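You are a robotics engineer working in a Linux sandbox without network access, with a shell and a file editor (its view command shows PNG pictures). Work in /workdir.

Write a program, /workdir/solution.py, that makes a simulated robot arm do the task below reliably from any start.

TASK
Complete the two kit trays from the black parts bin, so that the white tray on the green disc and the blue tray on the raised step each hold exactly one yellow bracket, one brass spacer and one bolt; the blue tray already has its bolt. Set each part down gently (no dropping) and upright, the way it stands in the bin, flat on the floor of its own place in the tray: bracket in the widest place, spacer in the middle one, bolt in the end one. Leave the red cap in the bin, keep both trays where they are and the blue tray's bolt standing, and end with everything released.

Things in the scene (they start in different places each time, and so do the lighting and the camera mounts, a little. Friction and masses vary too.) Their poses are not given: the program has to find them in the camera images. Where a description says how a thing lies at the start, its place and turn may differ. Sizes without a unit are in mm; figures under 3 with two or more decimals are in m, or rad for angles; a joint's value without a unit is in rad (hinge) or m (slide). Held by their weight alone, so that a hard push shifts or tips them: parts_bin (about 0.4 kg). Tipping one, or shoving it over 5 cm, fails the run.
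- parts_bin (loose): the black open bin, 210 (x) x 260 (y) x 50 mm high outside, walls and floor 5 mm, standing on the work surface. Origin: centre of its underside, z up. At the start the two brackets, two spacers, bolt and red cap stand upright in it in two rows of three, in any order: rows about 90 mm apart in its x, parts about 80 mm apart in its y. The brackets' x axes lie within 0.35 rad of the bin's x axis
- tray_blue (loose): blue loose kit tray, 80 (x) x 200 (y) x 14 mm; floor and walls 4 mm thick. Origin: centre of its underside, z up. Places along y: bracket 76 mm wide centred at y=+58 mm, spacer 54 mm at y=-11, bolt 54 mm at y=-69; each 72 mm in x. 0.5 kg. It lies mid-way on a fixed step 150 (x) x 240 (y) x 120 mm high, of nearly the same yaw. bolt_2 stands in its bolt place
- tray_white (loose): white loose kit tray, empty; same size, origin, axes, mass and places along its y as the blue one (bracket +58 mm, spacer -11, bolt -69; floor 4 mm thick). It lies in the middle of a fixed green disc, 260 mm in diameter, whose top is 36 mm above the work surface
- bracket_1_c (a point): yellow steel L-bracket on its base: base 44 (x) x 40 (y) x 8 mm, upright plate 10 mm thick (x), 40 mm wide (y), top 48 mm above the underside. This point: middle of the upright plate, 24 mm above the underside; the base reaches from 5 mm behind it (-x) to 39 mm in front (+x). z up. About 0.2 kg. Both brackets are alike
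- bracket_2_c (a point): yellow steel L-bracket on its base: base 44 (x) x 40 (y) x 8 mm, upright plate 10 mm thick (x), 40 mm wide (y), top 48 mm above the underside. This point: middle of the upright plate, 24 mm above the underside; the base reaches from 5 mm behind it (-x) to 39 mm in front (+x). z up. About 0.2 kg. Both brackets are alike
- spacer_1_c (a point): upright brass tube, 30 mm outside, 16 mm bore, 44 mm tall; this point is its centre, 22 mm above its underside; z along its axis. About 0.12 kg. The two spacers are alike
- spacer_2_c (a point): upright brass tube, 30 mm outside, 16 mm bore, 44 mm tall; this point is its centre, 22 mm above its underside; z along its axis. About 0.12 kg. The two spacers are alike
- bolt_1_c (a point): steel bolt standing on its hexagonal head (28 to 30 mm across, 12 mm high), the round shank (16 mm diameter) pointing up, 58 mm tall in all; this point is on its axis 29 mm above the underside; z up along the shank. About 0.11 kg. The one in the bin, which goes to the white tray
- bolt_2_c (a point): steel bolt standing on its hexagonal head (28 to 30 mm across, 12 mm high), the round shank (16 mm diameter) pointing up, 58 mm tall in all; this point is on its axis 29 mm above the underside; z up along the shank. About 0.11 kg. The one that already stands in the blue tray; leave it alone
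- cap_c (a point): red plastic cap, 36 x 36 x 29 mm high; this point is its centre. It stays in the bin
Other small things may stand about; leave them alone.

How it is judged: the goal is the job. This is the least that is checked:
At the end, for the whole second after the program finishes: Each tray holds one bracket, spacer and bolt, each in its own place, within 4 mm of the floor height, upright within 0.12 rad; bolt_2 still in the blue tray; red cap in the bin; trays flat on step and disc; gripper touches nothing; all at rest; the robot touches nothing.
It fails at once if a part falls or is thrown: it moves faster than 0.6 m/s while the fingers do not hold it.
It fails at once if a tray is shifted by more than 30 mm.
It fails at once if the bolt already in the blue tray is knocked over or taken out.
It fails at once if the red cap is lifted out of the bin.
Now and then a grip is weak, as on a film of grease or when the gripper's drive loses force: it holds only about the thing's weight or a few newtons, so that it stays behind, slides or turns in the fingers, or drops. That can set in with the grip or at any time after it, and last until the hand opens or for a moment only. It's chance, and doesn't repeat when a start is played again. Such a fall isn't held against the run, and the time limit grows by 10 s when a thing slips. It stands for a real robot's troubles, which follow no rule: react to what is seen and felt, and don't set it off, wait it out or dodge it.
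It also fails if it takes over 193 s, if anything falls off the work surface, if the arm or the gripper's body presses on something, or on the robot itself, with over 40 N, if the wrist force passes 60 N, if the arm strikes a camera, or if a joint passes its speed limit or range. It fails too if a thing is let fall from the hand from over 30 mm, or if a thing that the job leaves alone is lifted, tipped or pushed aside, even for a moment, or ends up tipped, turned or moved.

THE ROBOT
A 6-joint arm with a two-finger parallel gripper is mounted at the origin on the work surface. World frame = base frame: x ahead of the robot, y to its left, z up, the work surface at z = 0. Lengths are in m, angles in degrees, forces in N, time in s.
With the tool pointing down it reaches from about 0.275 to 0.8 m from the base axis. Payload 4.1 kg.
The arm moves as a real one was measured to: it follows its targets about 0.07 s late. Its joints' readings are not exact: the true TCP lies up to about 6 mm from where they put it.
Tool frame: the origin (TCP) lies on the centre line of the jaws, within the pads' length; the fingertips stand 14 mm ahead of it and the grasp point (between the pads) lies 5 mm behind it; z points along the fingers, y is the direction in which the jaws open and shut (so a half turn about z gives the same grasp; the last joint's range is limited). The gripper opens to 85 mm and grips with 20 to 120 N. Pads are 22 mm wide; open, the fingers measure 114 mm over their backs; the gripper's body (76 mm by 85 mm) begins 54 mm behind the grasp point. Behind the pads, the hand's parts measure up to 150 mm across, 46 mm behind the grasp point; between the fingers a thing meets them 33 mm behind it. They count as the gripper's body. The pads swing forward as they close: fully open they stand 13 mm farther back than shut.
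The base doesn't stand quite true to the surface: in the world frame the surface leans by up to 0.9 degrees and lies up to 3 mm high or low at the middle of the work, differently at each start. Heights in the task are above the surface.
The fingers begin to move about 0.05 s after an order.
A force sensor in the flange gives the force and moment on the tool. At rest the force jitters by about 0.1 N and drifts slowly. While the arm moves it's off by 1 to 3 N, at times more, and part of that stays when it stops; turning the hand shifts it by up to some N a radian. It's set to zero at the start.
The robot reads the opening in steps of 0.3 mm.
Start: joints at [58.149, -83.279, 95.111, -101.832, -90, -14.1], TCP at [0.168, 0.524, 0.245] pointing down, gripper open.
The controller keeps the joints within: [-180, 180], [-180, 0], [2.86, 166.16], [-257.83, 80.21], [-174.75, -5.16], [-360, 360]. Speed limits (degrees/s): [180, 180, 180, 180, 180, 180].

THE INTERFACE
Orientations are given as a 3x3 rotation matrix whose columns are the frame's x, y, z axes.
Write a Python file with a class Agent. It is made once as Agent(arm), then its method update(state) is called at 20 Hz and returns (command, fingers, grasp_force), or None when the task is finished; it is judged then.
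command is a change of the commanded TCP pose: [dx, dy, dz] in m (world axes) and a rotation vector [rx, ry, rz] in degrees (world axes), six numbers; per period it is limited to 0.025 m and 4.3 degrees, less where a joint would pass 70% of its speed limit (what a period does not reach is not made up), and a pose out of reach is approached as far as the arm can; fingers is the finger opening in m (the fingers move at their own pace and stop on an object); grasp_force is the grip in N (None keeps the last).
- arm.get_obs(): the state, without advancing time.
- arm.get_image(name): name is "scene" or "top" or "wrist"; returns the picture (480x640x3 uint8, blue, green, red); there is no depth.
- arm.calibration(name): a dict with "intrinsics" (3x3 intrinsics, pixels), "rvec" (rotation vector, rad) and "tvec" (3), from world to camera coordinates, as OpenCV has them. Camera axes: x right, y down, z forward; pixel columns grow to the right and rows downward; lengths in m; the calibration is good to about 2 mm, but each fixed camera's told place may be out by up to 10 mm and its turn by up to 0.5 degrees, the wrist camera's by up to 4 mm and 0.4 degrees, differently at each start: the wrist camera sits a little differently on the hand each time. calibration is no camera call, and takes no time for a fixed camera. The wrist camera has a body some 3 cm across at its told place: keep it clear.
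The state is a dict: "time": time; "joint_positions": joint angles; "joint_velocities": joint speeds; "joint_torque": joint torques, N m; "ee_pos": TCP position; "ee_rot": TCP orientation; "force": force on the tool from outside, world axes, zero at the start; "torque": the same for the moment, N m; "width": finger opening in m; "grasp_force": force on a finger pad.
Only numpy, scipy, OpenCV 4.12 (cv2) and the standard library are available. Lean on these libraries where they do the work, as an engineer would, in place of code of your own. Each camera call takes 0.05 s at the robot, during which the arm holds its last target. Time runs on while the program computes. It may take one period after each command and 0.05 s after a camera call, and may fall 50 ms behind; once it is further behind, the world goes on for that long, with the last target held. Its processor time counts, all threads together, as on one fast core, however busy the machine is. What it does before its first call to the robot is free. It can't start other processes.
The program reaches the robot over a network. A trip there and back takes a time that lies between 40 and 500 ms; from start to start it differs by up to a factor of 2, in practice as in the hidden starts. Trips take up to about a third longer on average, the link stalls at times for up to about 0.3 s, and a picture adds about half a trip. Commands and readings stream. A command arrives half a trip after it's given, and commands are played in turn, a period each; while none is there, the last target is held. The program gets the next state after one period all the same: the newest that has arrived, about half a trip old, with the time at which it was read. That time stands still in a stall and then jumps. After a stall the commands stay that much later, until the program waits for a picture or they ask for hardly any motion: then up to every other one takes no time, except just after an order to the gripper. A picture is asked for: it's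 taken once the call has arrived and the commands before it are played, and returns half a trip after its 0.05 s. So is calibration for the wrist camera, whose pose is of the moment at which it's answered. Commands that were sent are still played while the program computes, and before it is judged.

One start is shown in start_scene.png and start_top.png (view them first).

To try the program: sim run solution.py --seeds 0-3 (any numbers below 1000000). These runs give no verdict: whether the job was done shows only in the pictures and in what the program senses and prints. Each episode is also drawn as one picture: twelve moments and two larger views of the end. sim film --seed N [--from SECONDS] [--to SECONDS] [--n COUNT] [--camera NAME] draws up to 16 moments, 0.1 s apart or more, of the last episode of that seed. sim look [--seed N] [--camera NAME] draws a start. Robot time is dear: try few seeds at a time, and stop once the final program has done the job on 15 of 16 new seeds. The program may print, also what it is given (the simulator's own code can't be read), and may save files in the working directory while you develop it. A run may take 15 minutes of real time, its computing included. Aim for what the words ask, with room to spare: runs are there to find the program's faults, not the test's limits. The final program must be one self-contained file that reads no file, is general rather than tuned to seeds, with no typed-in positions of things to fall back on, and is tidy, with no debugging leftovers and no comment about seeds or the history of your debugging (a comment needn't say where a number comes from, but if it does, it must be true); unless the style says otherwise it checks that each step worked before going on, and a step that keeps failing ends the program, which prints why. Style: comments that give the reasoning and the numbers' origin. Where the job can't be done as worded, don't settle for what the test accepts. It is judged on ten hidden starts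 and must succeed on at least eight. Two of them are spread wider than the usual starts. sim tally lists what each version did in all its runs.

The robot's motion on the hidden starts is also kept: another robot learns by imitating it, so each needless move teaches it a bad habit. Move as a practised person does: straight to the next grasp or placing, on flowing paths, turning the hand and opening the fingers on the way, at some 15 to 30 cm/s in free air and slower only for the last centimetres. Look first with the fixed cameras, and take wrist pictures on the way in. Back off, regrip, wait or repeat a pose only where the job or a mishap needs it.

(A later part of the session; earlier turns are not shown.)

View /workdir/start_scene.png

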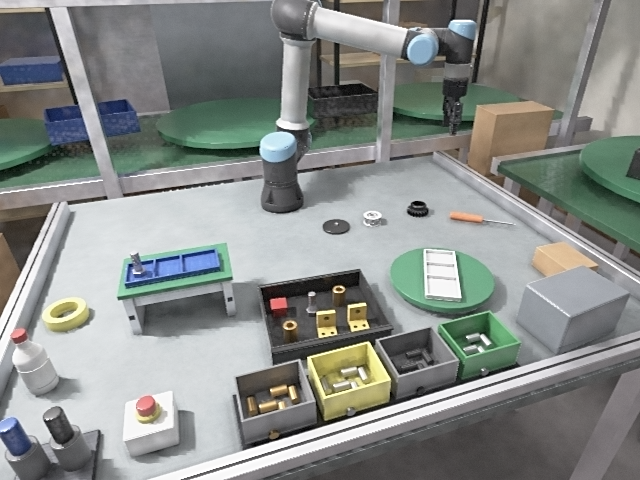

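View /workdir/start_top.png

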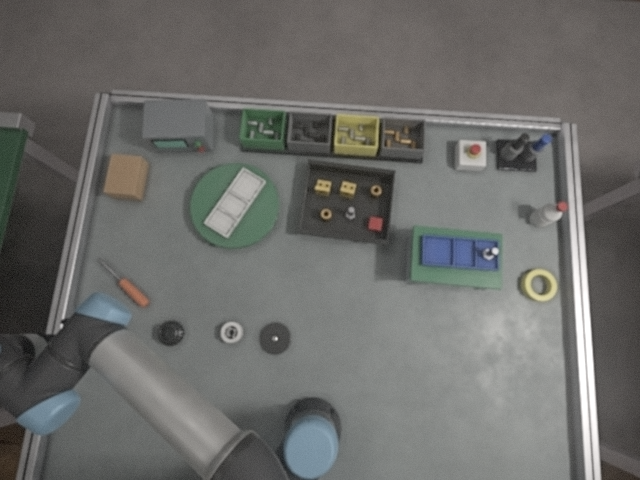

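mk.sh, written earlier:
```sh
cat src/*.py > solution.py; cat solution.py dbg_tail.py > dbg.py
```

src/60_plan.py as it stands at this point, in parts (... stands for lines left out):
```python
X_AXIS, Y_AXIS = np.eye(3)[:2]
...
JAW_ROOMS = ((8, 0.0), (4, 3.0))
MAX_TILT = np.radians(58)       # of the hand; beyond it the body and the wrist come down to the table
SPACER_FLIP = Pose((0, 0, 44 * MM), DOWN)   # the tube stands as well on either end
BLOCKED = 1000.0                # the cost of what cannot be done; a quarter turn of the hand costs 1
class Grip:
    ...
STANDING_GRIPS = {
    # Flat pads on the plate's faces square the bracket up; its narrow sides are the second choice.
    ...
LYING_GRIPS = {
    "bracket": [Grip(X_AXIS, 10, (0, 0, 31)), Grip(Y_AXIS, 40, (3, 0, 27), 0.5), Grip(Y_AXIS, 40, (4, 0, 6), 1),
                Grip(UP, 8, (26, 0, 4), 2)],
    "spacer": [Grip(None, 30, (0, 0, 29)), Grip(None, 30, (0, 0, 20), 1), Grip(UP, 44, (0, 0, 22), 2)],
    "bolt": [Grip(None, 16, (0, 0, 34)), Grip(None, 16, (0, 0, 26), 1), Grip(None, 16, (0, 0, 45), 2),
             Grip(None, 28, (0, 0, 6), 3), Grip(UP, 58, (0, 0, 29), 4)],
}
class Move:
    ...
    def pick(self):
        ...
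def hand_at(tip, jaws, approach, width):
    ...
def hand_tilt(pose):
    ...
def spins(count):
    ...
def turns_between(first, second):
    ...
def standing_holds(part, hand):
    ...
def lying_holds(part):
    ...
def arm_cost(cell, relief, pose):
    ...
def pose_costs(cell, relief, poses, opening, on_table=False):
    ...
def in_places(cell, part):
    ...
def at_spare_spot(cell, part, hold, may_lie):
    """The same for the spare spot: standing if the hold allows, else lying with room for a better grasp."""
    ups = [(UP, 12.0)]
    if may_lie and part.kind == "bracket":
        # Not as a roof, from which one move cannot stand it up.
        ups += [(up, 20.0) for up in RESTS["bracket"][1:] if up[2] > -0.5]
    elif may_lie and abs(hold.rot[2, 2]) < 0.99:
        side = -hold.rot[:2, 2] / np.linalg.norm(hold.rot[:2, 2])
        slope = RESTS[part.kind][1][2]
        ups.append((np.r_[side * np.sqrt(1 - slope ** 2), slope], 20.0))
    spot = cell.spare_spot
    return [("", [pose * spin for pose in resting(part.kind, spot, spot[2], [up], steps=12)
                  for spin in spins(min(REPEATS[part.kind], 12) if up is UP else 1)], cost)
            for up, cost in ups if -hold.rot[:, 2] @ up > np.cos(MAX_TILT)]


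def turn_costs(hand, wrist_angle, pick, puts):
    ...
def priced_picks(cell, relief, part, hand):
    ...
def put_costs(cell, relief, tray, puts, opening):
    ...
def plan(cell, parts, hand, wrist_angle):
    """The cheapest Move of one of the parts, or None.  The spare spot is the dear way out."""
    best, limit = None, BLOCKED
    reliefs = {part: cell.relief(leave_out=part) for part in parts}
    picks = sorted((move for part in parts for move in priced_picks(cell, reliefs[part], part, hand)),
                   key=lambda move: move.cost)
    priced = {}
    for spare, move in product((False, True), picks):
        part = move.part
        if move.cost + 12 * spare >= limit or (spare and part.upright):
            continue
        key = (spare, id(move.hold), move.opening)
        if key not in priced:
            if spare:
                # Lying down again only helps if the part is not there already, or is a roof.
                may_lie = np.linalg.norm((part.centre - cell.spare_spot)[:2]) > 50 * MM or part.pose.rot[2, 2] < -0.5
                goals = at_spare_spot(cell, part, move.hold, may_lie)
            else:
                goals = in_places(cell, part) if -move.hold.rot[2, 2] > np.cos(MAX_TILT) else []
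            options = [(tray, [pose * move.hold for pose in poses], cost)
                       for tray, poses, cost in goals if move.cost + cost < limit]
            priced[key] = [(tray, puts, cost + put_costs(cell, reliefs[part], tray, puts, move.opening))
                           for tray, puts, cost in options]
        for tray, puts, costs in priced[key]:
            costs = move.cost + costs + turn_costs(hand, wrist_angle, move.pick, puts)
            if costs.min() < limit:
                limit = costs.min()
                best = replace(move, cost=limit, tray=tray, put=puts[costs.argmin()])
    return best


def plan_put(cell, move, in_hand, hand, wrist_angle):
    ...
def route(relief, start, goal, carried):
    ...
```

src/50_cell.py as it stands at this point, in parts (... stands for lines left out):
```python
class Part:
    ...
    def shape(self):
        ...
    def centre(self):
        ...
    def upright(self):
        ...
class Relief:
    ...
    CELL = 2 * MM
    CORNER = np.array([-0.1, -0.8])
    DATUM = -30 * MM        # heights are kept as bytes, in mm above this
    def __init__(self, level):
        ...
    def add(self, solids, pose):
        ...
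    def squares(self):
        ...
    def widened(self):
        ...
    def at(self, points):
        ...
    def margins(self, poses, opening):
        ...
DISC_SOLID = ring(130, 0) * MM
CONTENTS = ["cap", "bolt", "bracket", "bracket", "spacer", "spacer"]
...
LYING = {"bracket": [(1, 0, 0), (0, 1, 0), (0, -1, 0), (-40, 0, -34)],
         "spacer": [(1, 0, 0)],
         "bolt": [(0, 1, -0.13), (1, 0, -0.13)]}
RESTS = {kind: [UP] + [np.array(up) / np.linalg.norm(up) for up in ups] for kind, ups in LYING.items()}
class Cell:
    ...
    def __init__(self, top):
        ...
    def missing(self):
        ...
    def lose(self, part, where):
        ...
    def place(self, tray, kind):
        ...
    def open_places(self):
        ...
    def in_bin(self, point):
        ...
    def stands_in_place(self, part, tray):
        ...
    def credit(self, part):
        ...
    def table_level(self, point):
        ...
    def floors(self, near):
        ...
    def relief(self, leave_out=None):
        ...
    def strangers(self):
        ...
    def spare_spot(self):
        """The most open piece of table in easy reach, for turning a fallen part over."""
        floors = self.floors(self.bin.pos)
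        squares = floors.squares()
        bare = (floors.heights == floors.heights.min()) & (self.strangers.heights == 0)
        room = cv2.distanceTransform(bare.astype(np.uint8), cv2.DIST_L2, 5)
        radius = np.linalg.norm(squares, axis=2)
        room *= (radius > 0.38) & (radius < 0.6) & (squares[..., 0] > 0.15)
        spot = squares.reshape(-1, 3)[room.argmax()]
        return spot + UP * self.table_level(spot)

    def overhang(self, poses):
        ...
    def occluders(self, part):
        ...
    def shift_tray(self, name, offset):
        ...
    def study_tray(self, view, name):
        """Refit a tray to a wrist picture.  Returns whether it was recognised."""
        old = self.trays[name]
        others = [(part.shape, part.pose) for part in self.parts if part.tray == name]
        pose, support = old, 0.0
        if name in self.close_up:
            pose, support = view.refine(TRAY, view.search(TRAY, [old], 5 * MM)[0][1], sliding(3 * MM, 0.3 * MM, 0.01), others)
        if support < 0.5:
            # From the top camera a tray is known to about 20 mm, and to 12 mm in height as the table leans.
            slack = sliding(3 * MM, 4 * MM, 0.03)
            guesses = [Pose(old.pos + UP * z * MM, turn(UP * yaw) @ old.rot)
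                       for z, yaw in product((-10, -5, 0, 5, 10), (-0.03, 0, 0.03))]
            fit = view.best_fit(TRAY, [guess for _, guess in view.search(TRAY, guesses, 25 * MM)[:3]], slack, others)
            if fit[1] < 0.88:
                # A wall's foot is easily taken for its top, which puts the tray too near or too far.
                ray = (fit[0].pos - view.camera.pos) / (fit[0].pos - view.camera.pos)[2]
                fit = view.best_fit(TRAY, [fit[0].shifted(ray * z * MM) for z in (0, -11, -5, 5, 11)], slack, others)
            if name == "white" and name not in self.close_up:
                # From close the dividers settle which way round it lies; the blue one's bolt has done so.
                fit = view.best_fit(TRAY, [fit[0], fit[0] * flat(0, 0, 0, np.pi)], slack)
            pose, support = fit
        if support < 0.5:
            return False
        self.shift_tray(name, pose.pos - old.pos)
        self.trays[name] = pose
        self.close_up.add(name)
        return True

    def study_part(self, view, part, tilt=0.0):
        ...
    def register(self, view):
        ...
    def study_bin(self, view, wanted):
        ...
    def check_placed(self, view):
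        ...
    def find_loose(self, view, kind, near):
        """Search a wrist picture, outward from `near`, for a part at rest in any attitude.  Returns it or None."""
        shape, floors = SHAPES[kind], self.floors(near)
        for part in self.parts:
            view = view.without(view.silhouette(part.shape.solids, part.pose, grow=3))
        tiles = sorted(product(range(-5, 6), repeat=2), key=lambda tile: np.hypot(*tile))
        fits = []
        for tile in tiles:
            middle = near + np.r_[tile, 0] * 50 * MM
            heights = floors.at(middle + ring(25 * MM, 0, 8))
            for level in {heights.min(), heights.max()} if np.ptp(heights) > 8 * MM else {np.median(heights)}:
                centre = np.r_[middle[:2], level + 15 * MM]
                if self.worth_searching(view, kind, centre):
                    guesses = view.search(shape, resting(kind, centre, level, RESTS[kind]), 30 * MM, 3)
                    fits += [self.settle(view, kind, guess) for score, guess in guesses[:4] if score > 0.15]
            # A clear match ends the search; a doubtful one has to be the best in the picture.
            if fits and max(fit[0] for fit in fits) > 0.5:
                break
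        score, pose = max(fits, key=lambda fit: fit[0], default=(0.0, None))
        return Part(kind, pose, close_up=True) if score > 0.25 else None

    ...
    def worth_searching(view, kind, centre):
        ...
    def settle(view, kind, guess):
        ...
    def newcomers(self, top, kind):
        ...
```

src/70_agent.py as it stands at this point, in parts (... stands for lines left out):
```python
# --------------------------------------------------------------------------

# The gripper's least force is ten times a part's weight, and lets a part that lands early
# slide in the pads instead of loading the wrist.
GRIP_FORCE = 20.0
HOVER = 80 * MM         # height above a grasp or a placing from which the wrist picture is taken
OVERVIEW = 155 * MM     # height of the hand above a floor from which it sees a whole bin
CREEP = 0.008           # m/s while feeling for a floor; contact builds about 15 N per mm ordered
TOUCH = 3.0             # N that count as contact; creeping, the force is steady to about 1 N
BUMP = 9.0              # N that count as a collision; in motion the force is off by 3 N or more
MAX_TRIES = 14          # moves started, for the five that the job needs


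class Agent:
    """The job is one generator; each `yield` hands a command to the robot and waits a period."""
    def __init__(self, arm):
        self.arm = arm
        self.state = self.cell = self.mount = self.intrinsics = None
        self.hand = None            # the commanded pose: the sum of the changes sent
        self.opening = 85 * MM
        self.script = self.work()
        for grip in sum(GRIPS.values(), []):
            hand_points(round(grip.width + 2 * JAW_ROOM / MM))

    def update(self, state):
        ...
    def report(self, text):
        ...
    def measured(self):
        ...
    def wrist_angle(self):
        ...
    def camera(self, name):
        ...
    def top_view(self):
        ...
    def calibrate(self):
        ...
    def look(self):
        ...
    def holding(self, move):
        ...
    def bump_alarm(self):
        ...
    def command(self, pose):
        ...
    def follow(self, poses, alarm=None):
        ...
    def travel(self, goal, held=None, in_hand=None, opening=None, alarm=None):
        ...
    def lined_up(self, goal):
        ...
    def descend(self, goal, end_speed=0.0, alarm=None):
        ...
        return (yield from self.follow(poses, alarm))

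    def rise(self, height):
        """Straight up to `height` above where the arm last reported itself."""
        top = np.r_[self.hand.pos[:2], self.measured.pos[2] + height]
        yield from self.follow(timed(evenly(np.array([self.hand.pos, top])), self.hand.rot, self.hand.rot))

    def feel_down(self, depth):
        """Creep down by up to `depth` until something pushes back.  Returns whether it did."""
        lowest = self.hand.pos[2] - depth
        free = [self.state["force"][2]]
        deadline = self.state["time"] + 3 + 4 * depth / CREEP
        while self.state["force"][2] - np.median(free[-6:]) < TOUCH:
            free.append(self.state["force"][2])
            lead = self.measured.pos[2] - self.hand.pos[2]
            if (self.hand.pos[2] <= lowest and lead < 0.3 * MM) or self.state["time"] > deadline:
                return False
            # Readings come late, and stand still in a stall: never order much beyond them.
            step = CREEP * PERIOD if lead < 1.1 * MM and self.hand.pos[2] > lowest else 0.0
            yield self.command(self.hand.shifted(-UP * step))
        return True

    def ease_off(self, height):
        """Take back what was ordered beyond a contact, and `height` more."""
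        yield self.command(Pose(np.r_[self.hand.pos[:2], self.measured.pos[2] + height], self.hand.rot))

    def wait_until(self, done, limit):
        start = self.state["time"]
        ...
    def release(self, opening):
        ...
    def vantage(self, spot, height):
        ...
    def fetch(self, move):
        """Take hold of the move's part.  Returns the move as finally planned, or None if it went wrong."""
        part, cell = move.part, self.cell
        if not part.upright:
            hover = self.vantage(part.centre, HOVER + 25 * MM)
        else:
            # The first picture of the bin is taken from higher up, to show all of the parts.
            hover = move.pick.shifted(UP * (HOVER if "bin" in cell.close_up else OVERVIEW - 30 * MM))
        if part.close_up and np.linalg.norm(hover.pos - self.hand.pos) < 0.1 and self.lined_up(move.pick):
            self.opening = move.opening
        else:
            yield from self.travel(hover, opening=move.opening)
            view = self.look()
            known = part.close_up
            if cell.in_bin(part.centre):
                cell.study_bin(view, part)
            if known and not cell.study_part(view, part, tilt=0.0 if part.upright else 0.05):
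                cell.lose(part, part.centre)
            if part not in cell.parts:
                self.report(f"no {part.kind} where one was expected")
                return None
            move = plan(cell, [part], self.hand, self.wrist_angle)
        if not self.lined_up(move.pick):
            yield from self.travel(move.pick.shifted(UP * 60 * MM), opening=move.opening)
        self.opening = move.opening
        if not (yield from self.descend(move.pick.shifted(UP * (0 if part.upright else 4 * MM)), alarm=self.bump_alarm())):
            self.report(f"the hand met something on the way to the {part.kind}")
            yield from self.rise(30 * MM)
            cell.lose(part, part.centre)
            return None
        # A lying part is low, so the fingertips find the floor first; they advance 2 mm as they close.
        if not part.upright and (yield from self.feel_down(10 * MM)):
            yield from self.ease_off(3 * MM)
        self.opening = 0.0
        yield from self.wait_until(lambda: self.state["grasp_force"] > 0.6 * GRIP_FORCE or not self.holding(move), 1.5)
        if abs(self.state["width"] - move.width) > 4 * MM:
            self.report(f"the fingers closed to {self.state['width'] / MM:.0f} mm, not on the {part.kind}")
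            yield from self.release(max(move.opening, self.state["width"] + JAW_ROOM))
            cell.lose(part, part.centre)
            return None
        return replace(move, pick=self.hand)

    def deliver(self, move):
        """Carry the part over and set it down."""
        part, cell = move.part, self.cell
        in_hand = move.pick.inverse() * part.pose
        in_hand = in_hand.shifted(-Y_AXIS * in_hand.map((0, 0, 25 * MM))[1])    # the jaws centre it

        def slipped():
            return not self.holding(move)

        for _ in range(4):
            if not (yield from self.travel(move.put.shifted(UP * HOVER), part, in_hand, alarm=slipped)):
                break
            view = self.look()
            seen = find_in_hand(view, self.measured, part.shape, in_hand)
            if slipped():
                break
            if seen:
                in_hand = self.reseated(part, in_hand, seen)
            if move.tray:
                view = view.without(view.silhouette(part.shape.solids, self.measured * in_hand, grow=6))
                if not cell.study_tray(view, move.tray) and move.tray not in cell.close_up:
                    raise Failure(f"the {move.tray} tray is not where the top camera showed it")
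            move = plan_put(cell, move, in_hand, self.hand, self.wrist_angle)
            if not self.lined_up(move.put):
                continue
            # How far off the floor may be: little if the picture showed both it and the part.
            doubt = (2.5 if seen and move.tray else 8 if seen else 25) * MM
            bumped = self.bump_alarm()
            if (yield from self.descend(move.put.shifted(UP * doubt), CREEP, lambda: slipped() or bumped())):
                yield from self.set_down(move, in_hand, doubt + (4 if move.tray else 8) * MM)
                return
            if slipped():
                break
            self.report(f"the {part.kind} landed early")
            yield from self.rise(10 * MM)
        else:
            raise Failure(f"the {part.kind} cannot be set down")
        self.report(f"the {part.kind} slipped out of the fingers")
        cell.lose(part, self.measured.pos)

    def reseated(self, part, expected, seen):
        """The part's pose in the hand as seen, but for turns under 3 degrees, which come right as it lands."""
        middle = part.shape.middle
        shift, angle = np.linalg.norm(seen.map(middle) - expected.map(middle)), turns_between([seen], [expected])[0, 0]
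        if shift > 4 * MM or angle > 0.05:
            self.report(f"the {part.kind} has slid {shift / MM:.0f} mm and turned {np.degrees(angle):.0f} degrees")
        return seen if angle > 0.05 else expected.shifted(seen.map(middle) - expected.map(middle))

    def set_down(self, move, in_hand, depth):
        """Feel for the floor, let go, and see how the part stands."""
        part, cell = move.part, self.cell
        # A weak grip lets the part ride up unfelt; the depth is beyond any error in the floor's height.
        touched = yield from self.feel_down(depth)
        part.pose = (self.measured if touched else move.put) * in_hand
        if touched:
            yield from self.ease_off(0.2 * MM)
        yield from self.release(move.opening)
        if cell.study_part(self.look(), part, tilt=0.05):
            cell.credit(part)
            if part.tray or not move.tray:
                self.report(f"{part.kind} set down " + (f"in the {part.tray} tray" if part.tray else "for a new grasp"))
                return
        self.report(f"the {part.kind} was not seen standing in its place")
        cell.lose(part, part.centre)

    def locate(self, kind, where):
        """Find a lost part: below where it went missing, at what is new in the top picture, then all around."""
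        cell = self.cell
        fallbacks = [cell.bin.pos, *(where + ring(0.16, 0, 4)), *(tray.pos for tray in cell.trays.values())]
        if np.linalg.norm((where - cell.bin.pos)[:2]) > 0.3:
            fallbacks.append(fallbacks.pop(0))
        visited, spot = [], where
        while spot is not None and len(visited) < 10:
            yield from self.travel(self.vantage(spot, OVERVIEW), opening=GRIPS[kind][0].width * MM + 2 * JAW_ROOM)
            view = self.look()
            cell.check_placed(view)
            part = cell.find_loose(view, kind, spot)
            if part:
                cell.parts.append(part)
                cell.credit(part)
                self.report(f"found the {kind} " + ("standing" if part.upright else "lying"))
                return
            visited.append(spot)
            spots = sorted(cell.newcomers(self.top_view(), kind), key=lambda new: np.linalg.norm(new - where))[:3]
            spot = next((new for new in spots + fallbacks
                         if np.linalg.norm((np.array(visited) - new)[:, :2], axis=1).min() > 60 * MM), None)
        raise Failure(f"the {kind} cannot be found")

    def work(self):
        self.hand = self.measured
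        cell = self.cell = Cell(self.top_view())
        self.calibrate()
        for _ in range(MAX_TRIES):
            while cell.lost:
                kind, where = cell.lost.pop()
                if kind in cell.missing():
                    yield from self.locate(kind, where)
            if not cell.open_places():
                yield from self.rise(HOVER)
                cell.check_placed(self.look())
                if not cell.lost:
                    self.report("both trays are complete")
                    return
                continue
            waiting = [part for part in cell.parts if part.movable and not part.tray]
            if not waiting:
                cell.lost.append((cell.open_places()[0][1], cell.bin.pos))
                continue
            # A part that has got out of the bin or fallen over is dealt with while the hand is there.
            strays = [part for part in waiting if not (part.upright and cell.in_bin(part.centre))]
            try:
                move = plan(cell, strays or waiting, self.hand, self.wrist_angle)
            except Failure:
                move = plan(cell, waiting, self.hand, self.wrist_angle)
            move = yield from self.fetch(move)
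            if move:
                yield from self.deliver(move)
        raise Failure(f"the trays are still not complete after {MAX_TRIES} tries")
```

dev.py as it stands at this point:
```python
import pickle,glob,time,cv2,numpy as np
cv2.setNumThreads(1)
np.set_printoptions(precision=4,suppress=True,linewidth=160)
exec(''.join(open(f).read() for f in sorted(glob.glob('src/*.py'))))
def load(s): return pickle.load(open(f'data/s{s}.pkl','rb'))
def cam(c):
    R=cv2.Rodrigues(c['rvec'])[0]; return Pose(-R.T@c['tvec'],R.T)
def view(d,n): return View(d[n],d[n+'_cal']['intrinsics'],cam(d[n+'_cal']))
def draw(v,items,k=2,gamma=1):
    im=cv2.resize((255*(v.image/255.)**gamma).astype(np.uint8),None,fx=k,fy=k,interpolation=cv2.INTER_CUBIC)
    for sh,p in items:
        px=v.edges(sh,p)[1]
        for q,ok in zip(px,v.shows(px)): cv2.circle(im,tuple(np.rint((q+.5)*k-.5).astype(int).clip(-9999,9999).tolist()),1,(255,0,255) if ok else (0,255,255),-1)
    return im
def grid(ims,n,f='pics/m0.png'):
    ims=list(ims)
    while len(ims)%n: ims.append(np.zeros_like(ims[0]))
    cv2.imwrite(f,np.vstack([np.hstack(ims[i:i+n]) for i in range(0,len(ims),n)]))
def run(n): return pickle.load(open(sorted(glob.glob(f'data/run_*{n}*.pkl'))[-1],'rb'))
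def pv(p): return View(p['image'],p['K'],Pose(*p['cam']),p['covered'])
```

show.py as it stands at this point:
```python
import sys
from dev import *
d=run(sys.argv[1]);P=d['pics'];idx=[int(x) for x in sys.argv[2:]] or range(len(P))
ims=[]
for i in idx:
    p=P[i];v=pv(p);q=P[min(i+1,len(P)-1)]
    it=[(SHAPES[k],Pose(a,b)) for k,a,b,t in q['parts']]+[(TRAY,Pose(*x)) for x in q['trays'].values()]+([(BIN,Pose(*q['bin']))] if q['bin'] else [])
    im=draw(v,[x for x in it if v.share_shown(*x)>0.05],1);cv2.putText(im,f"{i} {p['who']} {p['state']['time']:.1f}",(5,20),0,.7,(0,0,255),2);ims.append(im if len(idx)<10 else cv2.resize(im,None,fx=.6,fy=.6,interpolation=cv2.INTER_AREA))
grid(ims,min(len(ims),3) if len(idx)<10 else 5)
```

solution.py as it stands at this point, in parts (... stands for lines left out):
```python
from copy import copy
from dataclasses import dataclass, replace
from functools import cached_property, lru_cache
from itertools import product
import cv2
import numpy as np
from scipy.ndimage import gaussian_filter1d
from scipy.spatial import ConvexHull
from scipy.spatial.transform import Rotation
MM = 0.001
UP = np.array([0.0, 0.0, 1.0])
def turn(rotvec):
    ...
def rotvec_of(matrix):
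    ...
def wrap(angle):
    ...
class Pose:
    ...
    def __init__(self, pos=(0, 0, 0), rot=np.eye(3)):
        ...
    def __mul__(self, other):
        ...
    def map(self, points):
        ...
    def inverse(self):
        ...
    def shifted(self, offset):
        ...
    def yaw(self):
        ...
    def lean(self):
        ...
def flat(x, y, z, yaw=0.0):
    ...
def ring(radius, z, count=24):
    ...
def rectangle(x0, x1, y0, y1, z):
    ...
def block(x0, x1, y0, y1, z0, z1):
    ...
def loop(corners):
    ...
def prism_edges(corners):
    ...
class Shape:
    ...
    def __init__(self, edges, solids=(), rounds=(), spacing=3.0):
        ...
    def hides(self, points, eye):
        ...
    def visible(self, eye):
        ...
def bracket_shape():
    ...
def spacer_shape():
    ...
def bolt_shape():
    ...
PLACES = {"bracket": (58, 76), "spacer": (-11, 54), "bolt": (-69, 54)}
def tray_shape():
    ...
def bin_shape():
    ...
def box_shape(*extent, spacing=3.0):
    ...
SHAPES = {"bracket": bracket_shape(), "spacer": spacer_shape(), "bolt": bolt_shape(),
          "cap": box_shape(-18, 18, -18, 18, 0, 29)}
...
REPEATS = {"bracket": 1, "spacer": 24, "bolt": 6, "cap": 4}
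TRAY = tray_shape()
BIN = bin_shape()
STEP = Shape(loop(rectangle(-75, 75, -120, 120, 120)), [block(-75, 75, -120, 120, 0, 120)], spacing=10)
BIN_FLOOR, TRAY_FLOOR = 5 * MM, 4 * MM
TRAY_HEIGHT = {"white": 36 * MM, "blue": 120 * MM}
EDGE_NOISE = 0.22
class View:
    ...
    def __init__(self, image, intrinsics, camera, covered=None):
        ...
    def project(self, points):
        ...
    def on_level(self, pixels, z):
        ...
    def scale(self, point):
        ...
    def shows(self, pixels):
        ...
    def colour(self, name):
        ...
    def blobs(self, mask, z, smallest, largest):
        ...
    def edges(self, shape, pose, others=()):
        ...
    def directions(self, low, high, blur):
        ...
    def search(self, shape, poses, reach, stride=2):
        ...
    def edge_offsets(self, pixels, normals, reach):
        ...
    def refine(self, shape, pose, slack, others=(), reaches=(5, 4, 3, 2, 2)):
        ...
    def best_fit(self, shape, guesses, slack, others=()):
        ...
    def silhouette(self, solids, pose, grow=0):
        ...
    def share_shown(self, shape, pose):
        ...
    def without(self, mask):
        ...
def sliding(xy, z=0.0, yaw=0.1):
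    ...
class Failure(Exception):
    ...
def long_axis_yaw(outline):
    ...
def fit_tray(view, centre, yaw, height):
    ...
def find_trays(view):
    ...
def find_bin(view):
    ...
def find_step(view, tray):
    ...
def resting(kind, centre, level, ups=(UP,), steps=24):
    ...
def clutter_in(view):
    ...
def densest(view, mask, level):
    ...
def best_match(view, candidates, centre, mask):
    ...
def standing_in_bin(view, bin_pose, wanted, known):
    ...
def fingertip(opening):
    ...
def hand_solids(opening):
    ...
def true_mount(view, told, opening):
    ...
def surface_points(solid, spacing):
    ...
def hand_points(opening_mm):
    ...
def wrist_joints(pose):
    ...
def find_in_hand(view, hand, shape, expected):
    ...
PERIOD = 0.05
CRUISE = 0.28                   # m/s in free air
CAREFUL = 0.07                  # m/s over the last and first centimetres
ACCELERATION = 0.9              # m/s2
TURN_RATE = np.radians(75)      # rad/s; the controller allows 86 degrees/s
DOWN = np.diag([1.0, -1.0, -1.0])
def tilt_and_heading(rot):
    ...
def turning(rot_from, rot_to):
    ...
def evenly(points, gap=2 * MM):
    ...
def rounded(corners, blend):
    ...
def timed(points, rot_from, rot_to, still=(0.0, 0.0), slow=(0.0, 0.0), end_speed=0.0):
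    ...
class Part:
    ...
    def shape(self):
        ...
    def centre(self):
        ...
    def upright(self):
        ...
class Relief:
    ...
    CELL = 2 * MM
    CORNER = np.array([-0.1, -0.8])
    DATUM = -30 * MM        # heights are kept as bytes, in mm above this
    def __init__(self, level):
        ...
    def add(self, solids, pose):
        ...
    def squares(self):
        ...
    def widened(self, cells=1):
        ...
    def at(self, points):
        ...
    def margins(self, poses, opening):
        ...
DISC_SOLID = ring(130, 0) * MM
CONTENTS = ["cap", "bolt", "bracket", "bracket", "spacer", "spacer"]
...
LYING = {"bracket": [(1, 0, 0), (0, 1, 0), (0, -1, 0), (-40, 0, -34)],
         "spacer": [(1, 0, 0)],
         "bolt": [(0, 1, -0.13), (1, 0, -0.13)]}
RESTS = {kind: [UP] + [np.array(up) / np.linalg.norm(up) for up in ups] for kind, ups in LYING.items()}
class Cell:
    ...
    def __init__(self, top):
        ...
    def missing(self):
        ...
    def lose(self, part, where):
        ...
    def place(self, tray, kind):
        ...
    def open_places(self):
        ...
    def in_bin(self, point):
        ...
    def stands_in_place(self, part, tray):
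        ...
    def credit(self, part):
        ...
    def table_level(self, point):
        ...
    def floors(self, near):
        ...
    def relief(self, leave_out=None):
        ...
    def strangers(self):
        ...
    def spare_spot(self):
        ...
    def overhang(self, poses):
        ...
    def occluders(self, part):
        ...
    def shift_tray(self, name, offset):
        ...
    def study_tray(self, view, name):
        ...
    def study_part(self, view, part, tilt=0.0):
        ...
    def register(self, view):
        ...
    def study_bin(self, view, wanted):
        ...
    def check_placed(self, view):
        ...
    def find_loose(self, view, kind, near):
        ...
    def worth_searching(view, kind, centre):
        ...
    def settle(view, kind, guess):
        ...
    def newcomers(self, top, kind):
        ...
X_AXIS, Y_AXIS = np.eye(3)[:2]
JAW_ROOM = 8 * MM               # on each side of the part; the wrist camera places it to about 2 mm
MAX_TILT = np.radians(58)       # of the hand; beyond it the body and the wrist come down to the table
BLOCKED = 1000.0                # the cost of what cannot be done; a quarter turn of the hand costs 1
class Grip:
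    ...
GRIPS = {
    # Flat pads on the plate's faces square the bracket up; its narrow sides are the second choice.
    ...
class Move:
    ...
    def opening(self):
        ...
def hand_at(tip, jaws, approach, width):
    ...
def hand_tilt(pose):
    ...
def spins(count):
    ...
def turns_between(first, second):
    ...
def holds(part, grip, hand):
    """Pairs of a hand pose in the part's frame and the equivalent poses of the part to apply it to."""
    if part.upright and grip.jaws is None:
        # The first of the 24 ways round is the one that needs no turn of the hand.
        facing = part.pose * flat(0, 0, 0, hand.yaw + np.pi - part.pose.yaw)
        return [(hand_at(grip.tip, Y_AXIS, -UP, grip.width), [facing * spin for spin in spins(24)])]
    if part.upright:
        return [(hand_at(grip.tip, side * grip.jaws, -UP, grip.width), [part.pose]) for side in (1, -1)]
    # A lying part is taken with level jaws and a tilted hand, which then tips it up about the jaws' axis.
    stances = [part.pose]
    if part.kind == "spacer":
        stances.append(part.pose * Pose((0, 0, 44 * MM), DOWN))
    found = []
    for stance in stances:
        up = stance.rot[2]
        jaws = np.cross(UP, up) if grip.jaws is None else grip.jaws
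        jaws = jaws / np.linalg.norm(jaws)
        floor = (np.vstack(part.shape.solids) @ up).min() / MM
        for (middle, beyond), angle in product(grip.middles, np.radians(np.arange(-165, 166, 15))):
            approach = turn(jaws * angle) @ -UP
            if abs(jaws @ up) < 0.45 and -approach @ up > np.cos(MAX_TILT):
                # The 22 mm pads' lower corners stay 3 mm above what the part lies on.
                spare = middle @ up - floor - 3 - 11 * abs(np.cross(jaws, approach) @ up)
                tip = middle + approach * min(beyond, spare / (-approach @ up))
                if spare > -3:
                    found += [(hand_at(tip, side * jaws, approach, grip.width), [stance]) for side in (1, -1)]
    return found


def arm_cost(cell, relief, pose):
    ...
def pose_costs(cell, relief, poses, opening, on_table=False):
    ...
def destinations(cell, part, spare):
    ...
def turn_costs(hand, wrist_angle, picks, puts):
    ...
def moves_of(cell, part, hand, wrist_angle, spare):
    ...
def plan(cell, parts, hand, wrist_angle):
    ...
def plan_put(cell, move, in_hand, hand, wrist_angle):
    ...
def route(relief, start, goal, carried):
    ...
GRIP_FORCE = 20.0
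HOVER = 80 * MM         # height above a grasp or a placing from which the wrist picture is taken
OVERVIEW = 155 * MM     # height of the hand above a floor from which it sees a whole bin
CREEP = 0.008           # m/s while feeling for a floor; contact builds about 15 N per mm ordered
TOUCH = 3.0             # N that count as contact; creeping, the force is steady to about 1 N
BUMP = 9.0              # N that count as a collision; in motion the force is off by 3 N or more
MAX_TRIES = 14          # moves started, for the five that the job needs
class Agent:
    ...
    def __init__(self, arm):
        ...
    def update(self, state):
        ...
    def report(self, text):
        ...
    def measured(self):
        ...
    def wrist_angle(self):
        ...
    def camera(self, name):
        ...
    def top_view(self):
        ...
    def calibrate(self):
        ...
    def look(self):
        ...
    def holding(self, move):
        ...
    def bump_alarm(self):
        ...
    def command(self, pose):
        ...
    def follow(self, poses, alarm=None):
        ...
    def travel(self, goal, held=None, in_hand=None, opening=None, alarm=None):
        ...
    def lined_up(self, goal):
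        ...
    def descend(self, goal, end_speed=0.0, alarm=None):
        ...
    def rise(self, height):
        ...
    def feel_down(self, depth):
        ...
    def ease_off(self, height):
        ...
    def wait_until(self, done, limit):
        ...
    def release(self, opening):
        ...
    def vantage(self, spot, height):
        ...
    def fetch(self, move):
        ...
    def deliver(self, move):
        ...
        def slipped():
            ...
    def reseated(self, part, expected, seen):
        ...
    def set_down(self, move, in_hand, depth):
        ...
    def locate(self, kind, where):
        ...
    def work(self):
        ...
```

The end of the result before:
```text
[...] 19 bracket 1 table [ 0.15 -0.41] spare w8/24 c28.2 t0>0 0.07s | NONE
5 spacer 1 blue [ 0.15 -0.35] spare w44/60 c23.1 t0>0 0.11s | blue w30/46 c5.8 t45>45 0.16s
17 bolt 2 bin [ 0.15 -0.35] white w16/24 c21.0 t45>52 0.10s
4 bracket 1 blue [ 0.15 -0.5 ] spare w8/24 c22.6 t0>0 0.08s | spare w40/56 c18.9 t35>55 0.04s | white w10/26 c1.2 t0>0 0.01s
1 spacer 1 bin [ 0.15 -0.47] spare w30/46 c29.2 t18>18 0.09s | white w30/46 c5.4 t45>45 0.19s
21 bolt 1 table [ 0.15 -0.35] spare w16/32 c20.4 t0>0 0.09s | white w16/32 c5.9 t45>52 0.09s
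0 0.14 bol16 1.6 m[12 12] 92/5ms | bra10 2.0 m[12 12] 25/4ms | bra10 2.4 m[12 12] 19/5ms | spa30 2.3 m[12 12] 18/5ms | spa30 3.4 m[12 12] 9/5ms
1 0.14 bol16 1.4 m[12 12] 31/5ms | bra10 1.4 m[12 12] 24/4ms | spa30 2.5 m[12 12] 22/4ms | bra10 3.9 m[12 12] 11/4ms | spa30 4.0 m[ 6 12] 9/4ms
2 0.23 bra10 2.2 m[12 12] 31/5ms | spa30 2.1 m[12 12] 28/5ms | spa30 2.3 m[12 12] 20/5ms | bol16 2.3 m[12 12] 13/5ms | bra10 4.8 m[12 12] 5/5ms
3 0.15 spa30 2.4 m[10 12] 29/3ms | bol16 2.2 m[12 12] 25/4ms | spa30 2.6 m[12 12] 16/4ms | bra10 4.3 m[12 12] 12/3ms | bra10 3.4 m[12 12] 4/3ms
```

```bash
cd /workdir; python3 - <<'E'
s=open('src/60_plan.py').read()
s=s.replace('''        # Not as a roof, from which one move cannot stand it up.
''','''        # Not as a roof, from which the hand cannot tilt far enough to turn it over.
''').replace('''                # Lying down again only helps if the part is not there already, or is a roof.
                may_lie = np.linalg.norm((part.centre - cell.spare_spot)[:2]) > 50 * MM or part.pose.rot[2, 2] < -0.5
''','''                # Lying down again only helps if the part is not there already.
                may_lie = np.linalg.norm((part.centre - cell.spare_spot)[:2]) > 50 * MM
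''')
open('src/60_plan.py','w').write(s)
s=open('src/50_cell.py').read()
s=s.replace('''        room *= (radius > 0.38) & (radius < 0.6) & (squares[..., 0] > 0.15)
''','''        # A tilted hand puts the wrist 0.2 m to one side, which must still be in reach.
        room *= (radius > 0.48) & (radius < 0.58) & (squares[..., 0] > 0.15)
''')
s=s.replace('''        score, pose = max(fits, key=lambda fit: fit[0], default=(0.0, None))
        return''','''        # Where the first top picture showed some other thing, only a clear match counts.
        fits = [(score, pose) for score, pose in fits if score > 0.5 or self.strangers.at(pose.map(shape.middle)) < 0]
        score, pose = max(fits, key=lambda fit: fit[0], default=(0.0, None))
        return''')
s=s.replace('''            if fit[1] < 0.88:
                # A wall's foot is easily taken for its top, which puts the tray too near or too far.
                ray = (fit[0].pos - view.camera.pos) / (fit[0].pos - view.camera.pos)[2]
                fit = view.best_fit(TRAY, [fit[0].shifted(ray * z * MM) for z in (0, -11, -5, 5, 11)], slack, others)
''','''            # A wall's foot is easily taken for its top, which puts the tray too near or too far.
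            ray = (fit[0].pos - view.camera.pos) / (fit[0].pos - view.camera.pos)[2]
            fit = view.best_fit(TRAY, [fit[0].shifted(ray * z * MM) for z in (0, -11, -5, 5, 11)], slack, others)
''')
open('src/50_cell.py','w').write(s)

s=open('src/70_agent.py').read()
s=s.replace('''CREEP = 0.008           # m/s while feeling for a floor; contact builds about 15 N per mm ordered
''','''# A contact builds about 14 N per mm ordered, and is reported some 0.15 s late.  Hence the speeds in m/s
# for the last millimetres before a floor (about 15 N) and for the centimetre before that (about 40 N).
CREEP, WARY = 0.008, 0.016
LAG = 0.14
''')
s=s.replace('''        for grip in sum(GRIPS.values(), []):
            hand_points(round(grip.width + 2 * JAW_ROOM / MM))
''','''        # Computing is free before the first call to the robot.
        for grip, (room, _) in product(sum([*STANDING_GRIPS.values(), *LYING_GRIPS.values()], []), JAW_ROOMS):
            hand_points(grip.width + 2 * room)
''')
a=s.index("    def feel_down");b=s.index("    def ease_off")
s=s[:a]+'''    def feel_down(self, expected, beyond, alarm=None):
        """Creep down until something pushes back, to at most `beyond` below the expected height of the hand.

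        Returns whether it touched.
        """
        free = [self.state["force"][2]]
        deadline = self.state["time"] + 15
        while self.state["force"][2] - np.median(free[-6:]) < TOUCH:
            free.append(self.state["force"][2])
            height, lead = self.hand.pos[2] - expected, self.measured.pos[2] - self.hand.pos[2]
            if (height <= -beyond and lead < 0.3 * MM) or self.state["time"] > deadline or (alarm and alarm()):
                return False
            speed = WARY if height > 2 * MM else CREEP
            # Readings come late, and stand still in a stall: never order much beyond them.
            step = speed * PERIOD if lead < speed * LAG and height > -beyond else 0.0
            yield self.command(self.hand.shifted(-UP * step))
        return True

'''+s[b:]
s=s.replace('''            move = plan(cell, [part], self.hand, self.wrist_angle)
        if not self.lined_up''','''            move = plan(cell, [part], self.hand, self.wrist_angle)
            if move is None:
                return None
        if not self.lined_up''')
s=s.replace("(0 if part.upright else 4 * MM)), alarm","(0 if part.upright else 8 * MM)), alarm")
s=s.replace("(yield from self.feel_down(10 * MM))","(yield from self.feel_down(move.pick.pos[2] - 3 * MM, 2 * MM))")
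s=s.replace("self.state[\"width\"] + JAW_ROOM))","self.state[\"width\"] + 8 * MM))")
s=s.replace('''        return replace(move, pick=self.hand)
''','''        if part.kind == "spacer":
            part.pose = move.stance     # the end that is to be its top
        return replace(move, stance=part.pose, hold=part.pose.inverse() * self.hand)
''')
a=s.index("    def deliver");b=s.index("    def reseated")
s=s[:a]+'''    def deliver(self, move):
        """Carry the part over and set it down."""
        part, cell = move.part, self.cell
        in_hand = move.hold.inverse()

        def slipped():
            return not self.holding(move)

        for _ in range(4):
            if not (yield from self.travel(move.put.shifted(UP * HOVER), part, in_hand, alarm=slipped)):
                break
            view = self.look()
            if slipped():
                break
            seen = find_in_hand(view, self.measured, part.shape, in_hand)
            if seen:
                in_hand = self.reseated(part, in_hand, seen)
            if move.tray:
                view = view.without(view.silhouette(part.shape.solids, self.measured * in_hand, grow=6))
                if not cell.study_tray(view, move.tray) and move.tray not in cell.close_up:
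                    raise Failure(f"the {move.tray} tray is not where the top camera showed it")
            move = plan_put(cell, move, in_hand, self.hand, self.wrist_angle)
            if not self.lined_up(move.put):
                continue
            # The part may yet slide a little; if the picture did not show it, it may have slid a lot.
            margin = (12 if seen else 28) * MM
            bumped = self.bump_alarm()
            if (yield from self.descend(move.put.shifted(UP * margin), WARY, lambda: slipped() or bumped())):
                # A weak grip lets the part ride up unfelt; the depth is beyond the error in the floor's height.
                touched = yield from self.feel_down(move.put.pos[2], (4 if move.tray else 8) * MM, slipped)
                if slipped():
                    break
                yield from self.let_go(move, in_hand, touched)
                return
            if slipped():
                break
            self.report(f"the {part.kind} landed early")
            yield from self.rise(10 * MM)
        else:
            raise Failure(f"the {part.kind} cannot be set down")
        self.report(f"the {part.kind} slipped out of the fingers")
        cell.lose(part, self.measured.pos)

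'''+s[b:]
a=s.index("    def set_down");b=s.index("        if touched:\n            yield from self.ease_off(0.2")
s=s[:a]+'''    def let_go(self, move, in_hand, touched):
        """Open the fingers and see how the part stands."""
        part, cell = move.part, self.cell
        part.pose = move.put * in_hand
'''+s[b:]
s=s.replace("opening=GRIPS[kind][0].width * MM + 2 * JAW_ROOM)\n            view = self.look()\n","opening=(STANDING_GRIPS[kind][0].width + 16) * MM)\n            view = self.look()\n            for name, tray in cell.trays.items():\n                if view.share_shown(TRAY, tray) > 0.6:\n                    cell.study_tray(view, name)\n")
a=s.index("            try:\n                move = plan");b=s.index("            move = yield from self.fetch(move)")
s=s[:a]+'''            move = strays and plan(cell, strays, self.hand, self.wrist_angle)
            move = move or plan(cell, waiting, self.hand, self.wrist_angle)
            if not move:
                raise Failure("the hand finds no way to take the " + " or the ".join(part.kind for part in waiting))
'''+s[b:]
open('src/70_agent.py','w').write(s)
E
cat > dbg_tail.py <<'E'


import pickle as _p, time as _t, traceback as _tb, os as _os, sys as _sys
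_Agent = Agent
LIMIT = 120
class Agent(_Agent):
    def __init__(s, arm):
        super().__init__(arm); s._f=open('data/log_%d.pkl'%_os.getpid(),'wb',buffering=0); print('log',_os.getpid())
    def update(s, st):
        t=_t.process_time()
        try: r=super().update(st)
        except Exception: print(_tb.format_exc()); r=None
        s._f.write(_p.dumps(('log',(st,s.hand.pos,s.hand.rot,s.opening,_t.process_time()-t))))
        if r is None: s._snap('end',None)
        return None if st['time']>LIMIT else r
    def _snap(s,n,v):
        c=s.cell
        d=dict(name=n,who=_sys._getframe(2).f_code.co_name,state=s.state,
           parts=[(p.kind,p.pose.pos,p.pose.rot,p.tray) for p in c.parts] if c else [],trays={k:(p.pos,p.rot) for k,p in c.trays.items()} if c else {},bin=(c.bin.pos,c.bin.rot) if c else None)
        if v: d.update(image=v.image,K=v.intrinsics,cam=(v.camera.pos,v.camera.rot),covered=np.packbits(v.covered>0))
        s._f.write(_p.dumps(('pic',d)))
        return v
    def look(s): return s._snap('wrist',super().look())
    def top_view(s): return s._snap('top',super().top_view())
    def let_go(s,move,in_hand,touched):
        s.report(f"   touch {touched} {(s.measured.pos[2]-move.put.pos[2])*1000:.1f} mm, tilt {np.degrees(hand_tilt(move.put)):.0f}")
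        yield from super().let_go(move,in_hand,touched)
E
cat >> dev.py <<'E'
def run(n):
    g=glob.glob(f'data/run_*{n}*.pkl')
    if g: return pickle.load(open(g[0],'rb'))
    d=dict(log=[],pics=[]);f=open(f'data/log_{n}.pkl','rb')
    while True:
        try:k,x=pickle.load(f)
        except Exception:break
        if k=='pic' and 'image' in x: x['covered']=np.unpackbits(x['covered']).reshape(480,640)*255
        d['log' if k=='log' else 'pics'].append(x)
    return d
E
sed -i 's/or range(len(P))/or [i for i in range(len(P)) if "image" in P[i]]/' show.py
sh mk.sh; python3 t13.py 0 60 | grep NONE; sim run dbg.py --seeds 3,12
```

```text
17 spacer 1 table [ 0.16 -0.45] NONE
14 bracket 4 white [ 0.15 -0.46] NONE
14 spacer 1 bin [ 0.15 -0.46] NONE
2 bolt 2 bin [ 0.19 -0.44] spare w16/32 c21.5 t0>0 0.09s | NONE
16 bracket 4 bin [ 0.16 -0.45] NONE
16 bracket 2 bin [ 0.16 -0.45] NONE
16 bracket 4 table [ 0.16 -0.45] NONE
2 bracket 4 white [ 0.19 -0.44] NONE
18 bracket 4 bin [ 0.18 -0.44] NONE
23 bracket 4 table [ 0.15 -0.53] NONE
16 bolt 1 white [ 0.16 -0.45] spare w28/44 c26.4 t0>0 0.08s | NONE
23 bracket 4 white [ 0.15 -0.53] NONE
19 bracket 1 table [ 0.19 -0.44] spare w8/24 c28.2 t0>0 0.07s | NONE
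seed 3: ran (44.83 s, 0.76 s of it while the program computed)
  peaks (forces smoothed over 0.04 s; joint_speed as a share of its limit): {'wrist_N': 9.92, 'joint_speed': 0.57}
  printed:
    log 29818
       9.6 s     touch True 0.2 mm, tilt 0
      10.0 s  spacer set down in the white tray
      17.6 s     touch True 1.0 mm, tilt 0
      18.0 s  spacer set down in the blue tray
      23.6 s  the bolt has slid 19 mm and turned 20 degrees
      27.0 s     touch False -4.1 mm, tilt 20
      27.4 s  bolt set down in the white tray
      34.8 s     touch True 2.1 mm, tilt 0
      35.2 s  bracket set down in the blue tray
      42.3 s     touch True 1.5 mm, tilt 0
      42.7 s  bracket set down in the white tray
      43.5 s  both trays are complete
seed 12: ran (52.03 s, 0.73 s of it while the program computed)
  peaks (forces smoothed over 0.04 s; joint_speed as a share of its limit): {'wrist_N': 11.88, 'joint_speed': 0.55}
  printed:
    log 29819
      10.5 s     touch True 2.8 mm, tilt 0
      10.9 s  bolt set down in the white tray
      19.4 s     touch True 1.1 mm, tilt 0
      19.8 s  spacer set down in the blue tray
      30.7 s     touch True 2.9 mm, tilt 0
      31.2 s  spacer set down in the white tray
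      40.1 s     touch True 0.2 mm, tilt 0
      40.5 s  bracket set down in the blue tray
      49.2 s     touch True 1.3 mm, tilt 0
      49.8 s  bracket set down in the white tray
      50.7 s  both trays are complete
seed 3 drawn, picture: /workdir/pics/film_43_3.png
seed 12 drawn, picture: /workdir/pics/film_43_12.png
2 run
```

```bash
cd /workdir; python3 -c "
from dev import *
d=run(29818);P=d['pics']
for i,p in enumerate(P):print(i,p['who'],round(p['state']['time'],1),p['state']['width'],{k:(x[0]*1000).round(1) for k,x in p['trays'].items()})
for st,c,r,o,dt in d['log'][::3]:
    if 20.5<st['time']<27.5: print(round(st['time'],2),round(st['ee_pos'][2]*1e3,1),round(st['width']*1e3,1),round(st['grasp_force'],1),st['force'].round(1))
grid([cv2.resize(P[i]['image'][200:,80:440],None,fx=1.7,fy=1.7) for i in (8,9,10) ],3)
"
```

View /workdir/pics/m0.png

```text
0 work 0.0 0.085525 {}
1 fetch 3.5 0.045925 {'white': array([ 504. , -369.2,   36. ]), 'blue': array([521.5, 367.3, 120. ])}
2 deliver 7.4 0.0286 {'white': array([ 496.5, -362.6,   28.5]), 'blue': array([513.9, 373.9, 112.5])}
3 let_go 10.0 0.045925 {'white': array([ 498.9, -357.1,   25.7]), 'blue': array([513.9, 373.9, 112.5])}
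4 fetch 12.6 0.045925 {'white': array([ 498.9, -357.1,   25.7]), 'blue': array([513.9, 373.9, 112.5])}
5 deliver 15.7 0.0297 {'white': array([ 498.9, -357.1,   25.7]), 'blue': array([513.9, 373.9, 112.5])}
6 let_go 18.0 0.045925 {'white': array([ 498.9, -357.1,   25.7]), 'blue': array([514.8, 376.6, 112.6])}
7 fetch 19.9 0.031900000000000005 {'white': array([ 498.9, -357.1,   25.7]), 'blue': array([514.8, 376.6, 112.6])}
8 deliver 23.6 0.0154 {'white': array([ 498.9, -357.1,   25.7]), 'blue': array([514.8, 376.6, 112.6])}
9 deliver 24.4 0.0154 {'white': array([ 498.9, -356.5,   25.7]), 'blue': array([514.8, 376.6, 112.6])}
10 let_go 27.4 0.031900000000000005 {'white': array([ 499.6, -356.3,   25.7]), 'blue': array([514.8, 376.6, 112.6])}
11 fetch 29.7 0.026125000000000002 {'white': array([ 499.6, -356.3,   25.7]), 'blue': array([514.8, 376.6, 112.6])}
12 deliver 33.3 0.009625 {'white': array([ 499.6, -356.3,   25.7]), 'blue': array([514.8, 376.6, 112.6])}
13 let_go 35.2 0.026125000000000002 {'white': array([ 499.6, -356.3,   25.7]), 'blue': array([515.8, 376.7, 112.6])}
14 fetch 37.8 0.026125000000000002 {'white': array([ 499.6, -356.3,   25.7]), 'blue': array([515.8, 376.7, 112.6])}
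15 deliver 40.7 0.009625 {'white': array([ 499.6, -356.3,   25.7]), 'blue': array([515.8, 376.7, 112.6])}
16 let_go 42.7 0.026125000000000002 {'white': array([ 499.7, -357.3,   25.8]), 'blue': array([515.8, 376.7, 112.6])}
17 work 43.5 0.026125000000000002 {'white': array([ 499.7, -357.3,   25.8]), 'blue': array([515.8, 376.7, 112.6])}
18 main 43.5 0.026125000000000002 {'white': array([ 499.7, -357.3,   25.8]), 'blue': array([515.8, 376.7, 112.6])}
20.62 38.8 31.9 0.0 [-0.3  0.1  0.1]
20.77 32.1 30.5 0.0 [-1.2 -0.1 -0.8]
20.92 32.1 15.4 22.5 [-0.5  0.1  0.1]
21.07 32.5 15.4 22.4 [-0.7 -0.1 -2.5]
21.22 42.8 15.4 22.4 [-0.3  1.  -3.2]
21.37 69.7 15.4 22.4 [-0.3  2.  -2. ]
21.52 92.4 15.4 22.4 [ 0.2  1.8 -1.1]
21.67 104.3 15.4 22.4 [-0.7  0.7 -1.1]
21.82 113.3 15.4 22.4 [-0.2 -0.  -1.2]
21.97 123.2 15.4 22.4 [-0.5  1.5 -1.9]
22.12 133.4 15.4 22.4 [-0.3 -0.8 -2.3]
22.27 142.4 15.4 22.4 [-1.3  1.  -1.4]
22.42 150.2 15.4 22.4 [-0.6  0.4 -1.1]
22.57 156.7 15.4 22.4 [-0.6  0.6 -1. ]
22.72 162.0 15.4 22.4 [ 0.3  0.2 -0.8]
22.87 165.9 15.4 22.4 [-0.7  0.8 -2.5]
23.02 168.5 15.4 22.4 [ 0.8  0.5 -2.3]
23.17 169.8 15.4 22.4 [-0.2 -0.1 -1.4]
23.32 167.4 15.4 22.4 [ 0.6 -0.8 -0.5]
23.47 152.8 15.4 22.4 [-0.8 -0.1 -2.6]
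23.92 144.6 15.4 22.4 [-1.5  1.5 -1.8]
24.07 148.1 15.4 22.4 [ 0.   1.  -2.1]
24.22 152.1 15.4 22.4 [ 0.7 -1.2 -2. ]
24.57 160.9 15.4 22.4 [-0.8  0.4 -1.7]
24.73 155.3 15.4 22.4 [-0.7 -0.1 -0.1]
24.88 133.3 15.4 22.4 [-0.1 -0.1 -1.1]
25.02 112.3 15.4 22.4 [-0.5  0.8 -1.7]
25.18 100.7 15.4 22.4 [-0.3  0.3 -1.1]
25.32 93.3 15.4 22.4 [-0.5  0.2 -1.6]
25.48 92.3 15.4 22.4 [-0.3 -0.2 -0.7]
25.62 89.8 15.4 22.4 [-0.4 -0.2 -0.8]
25.77 88.4 15.4 22.4 [-0.4  0.1 -0.7]
25.93 86.1 15.4 22.4 [-0.3  0.  -1.2]
26.07 84.4 15.4 22.4 [-0.5  0.3 -1.5]
26.23 82.8 15.4 22.4 [-0.3  0.2 -1.3]
26.36 82.1 15.4 22.4 [-0.4  0.3 -1.3]
26.52 80.9 15.4 22.4 [-0.6  0.3 -1.4]
26.68 79.9 15.4 22.4 [-0.4  0.3 -1.2]
26.82 78.8 15.4 22.4 [-0.2  0.1 -1.2]
26.97 77.6 15.4 22.4 [-0.5  0.2 -1.2]
27.12 76.7 15.4 22.4 [-0.5  0.  -1. ]
27.44 76.9 31.9 0.0 [-0.4 -0.   0.2]
```

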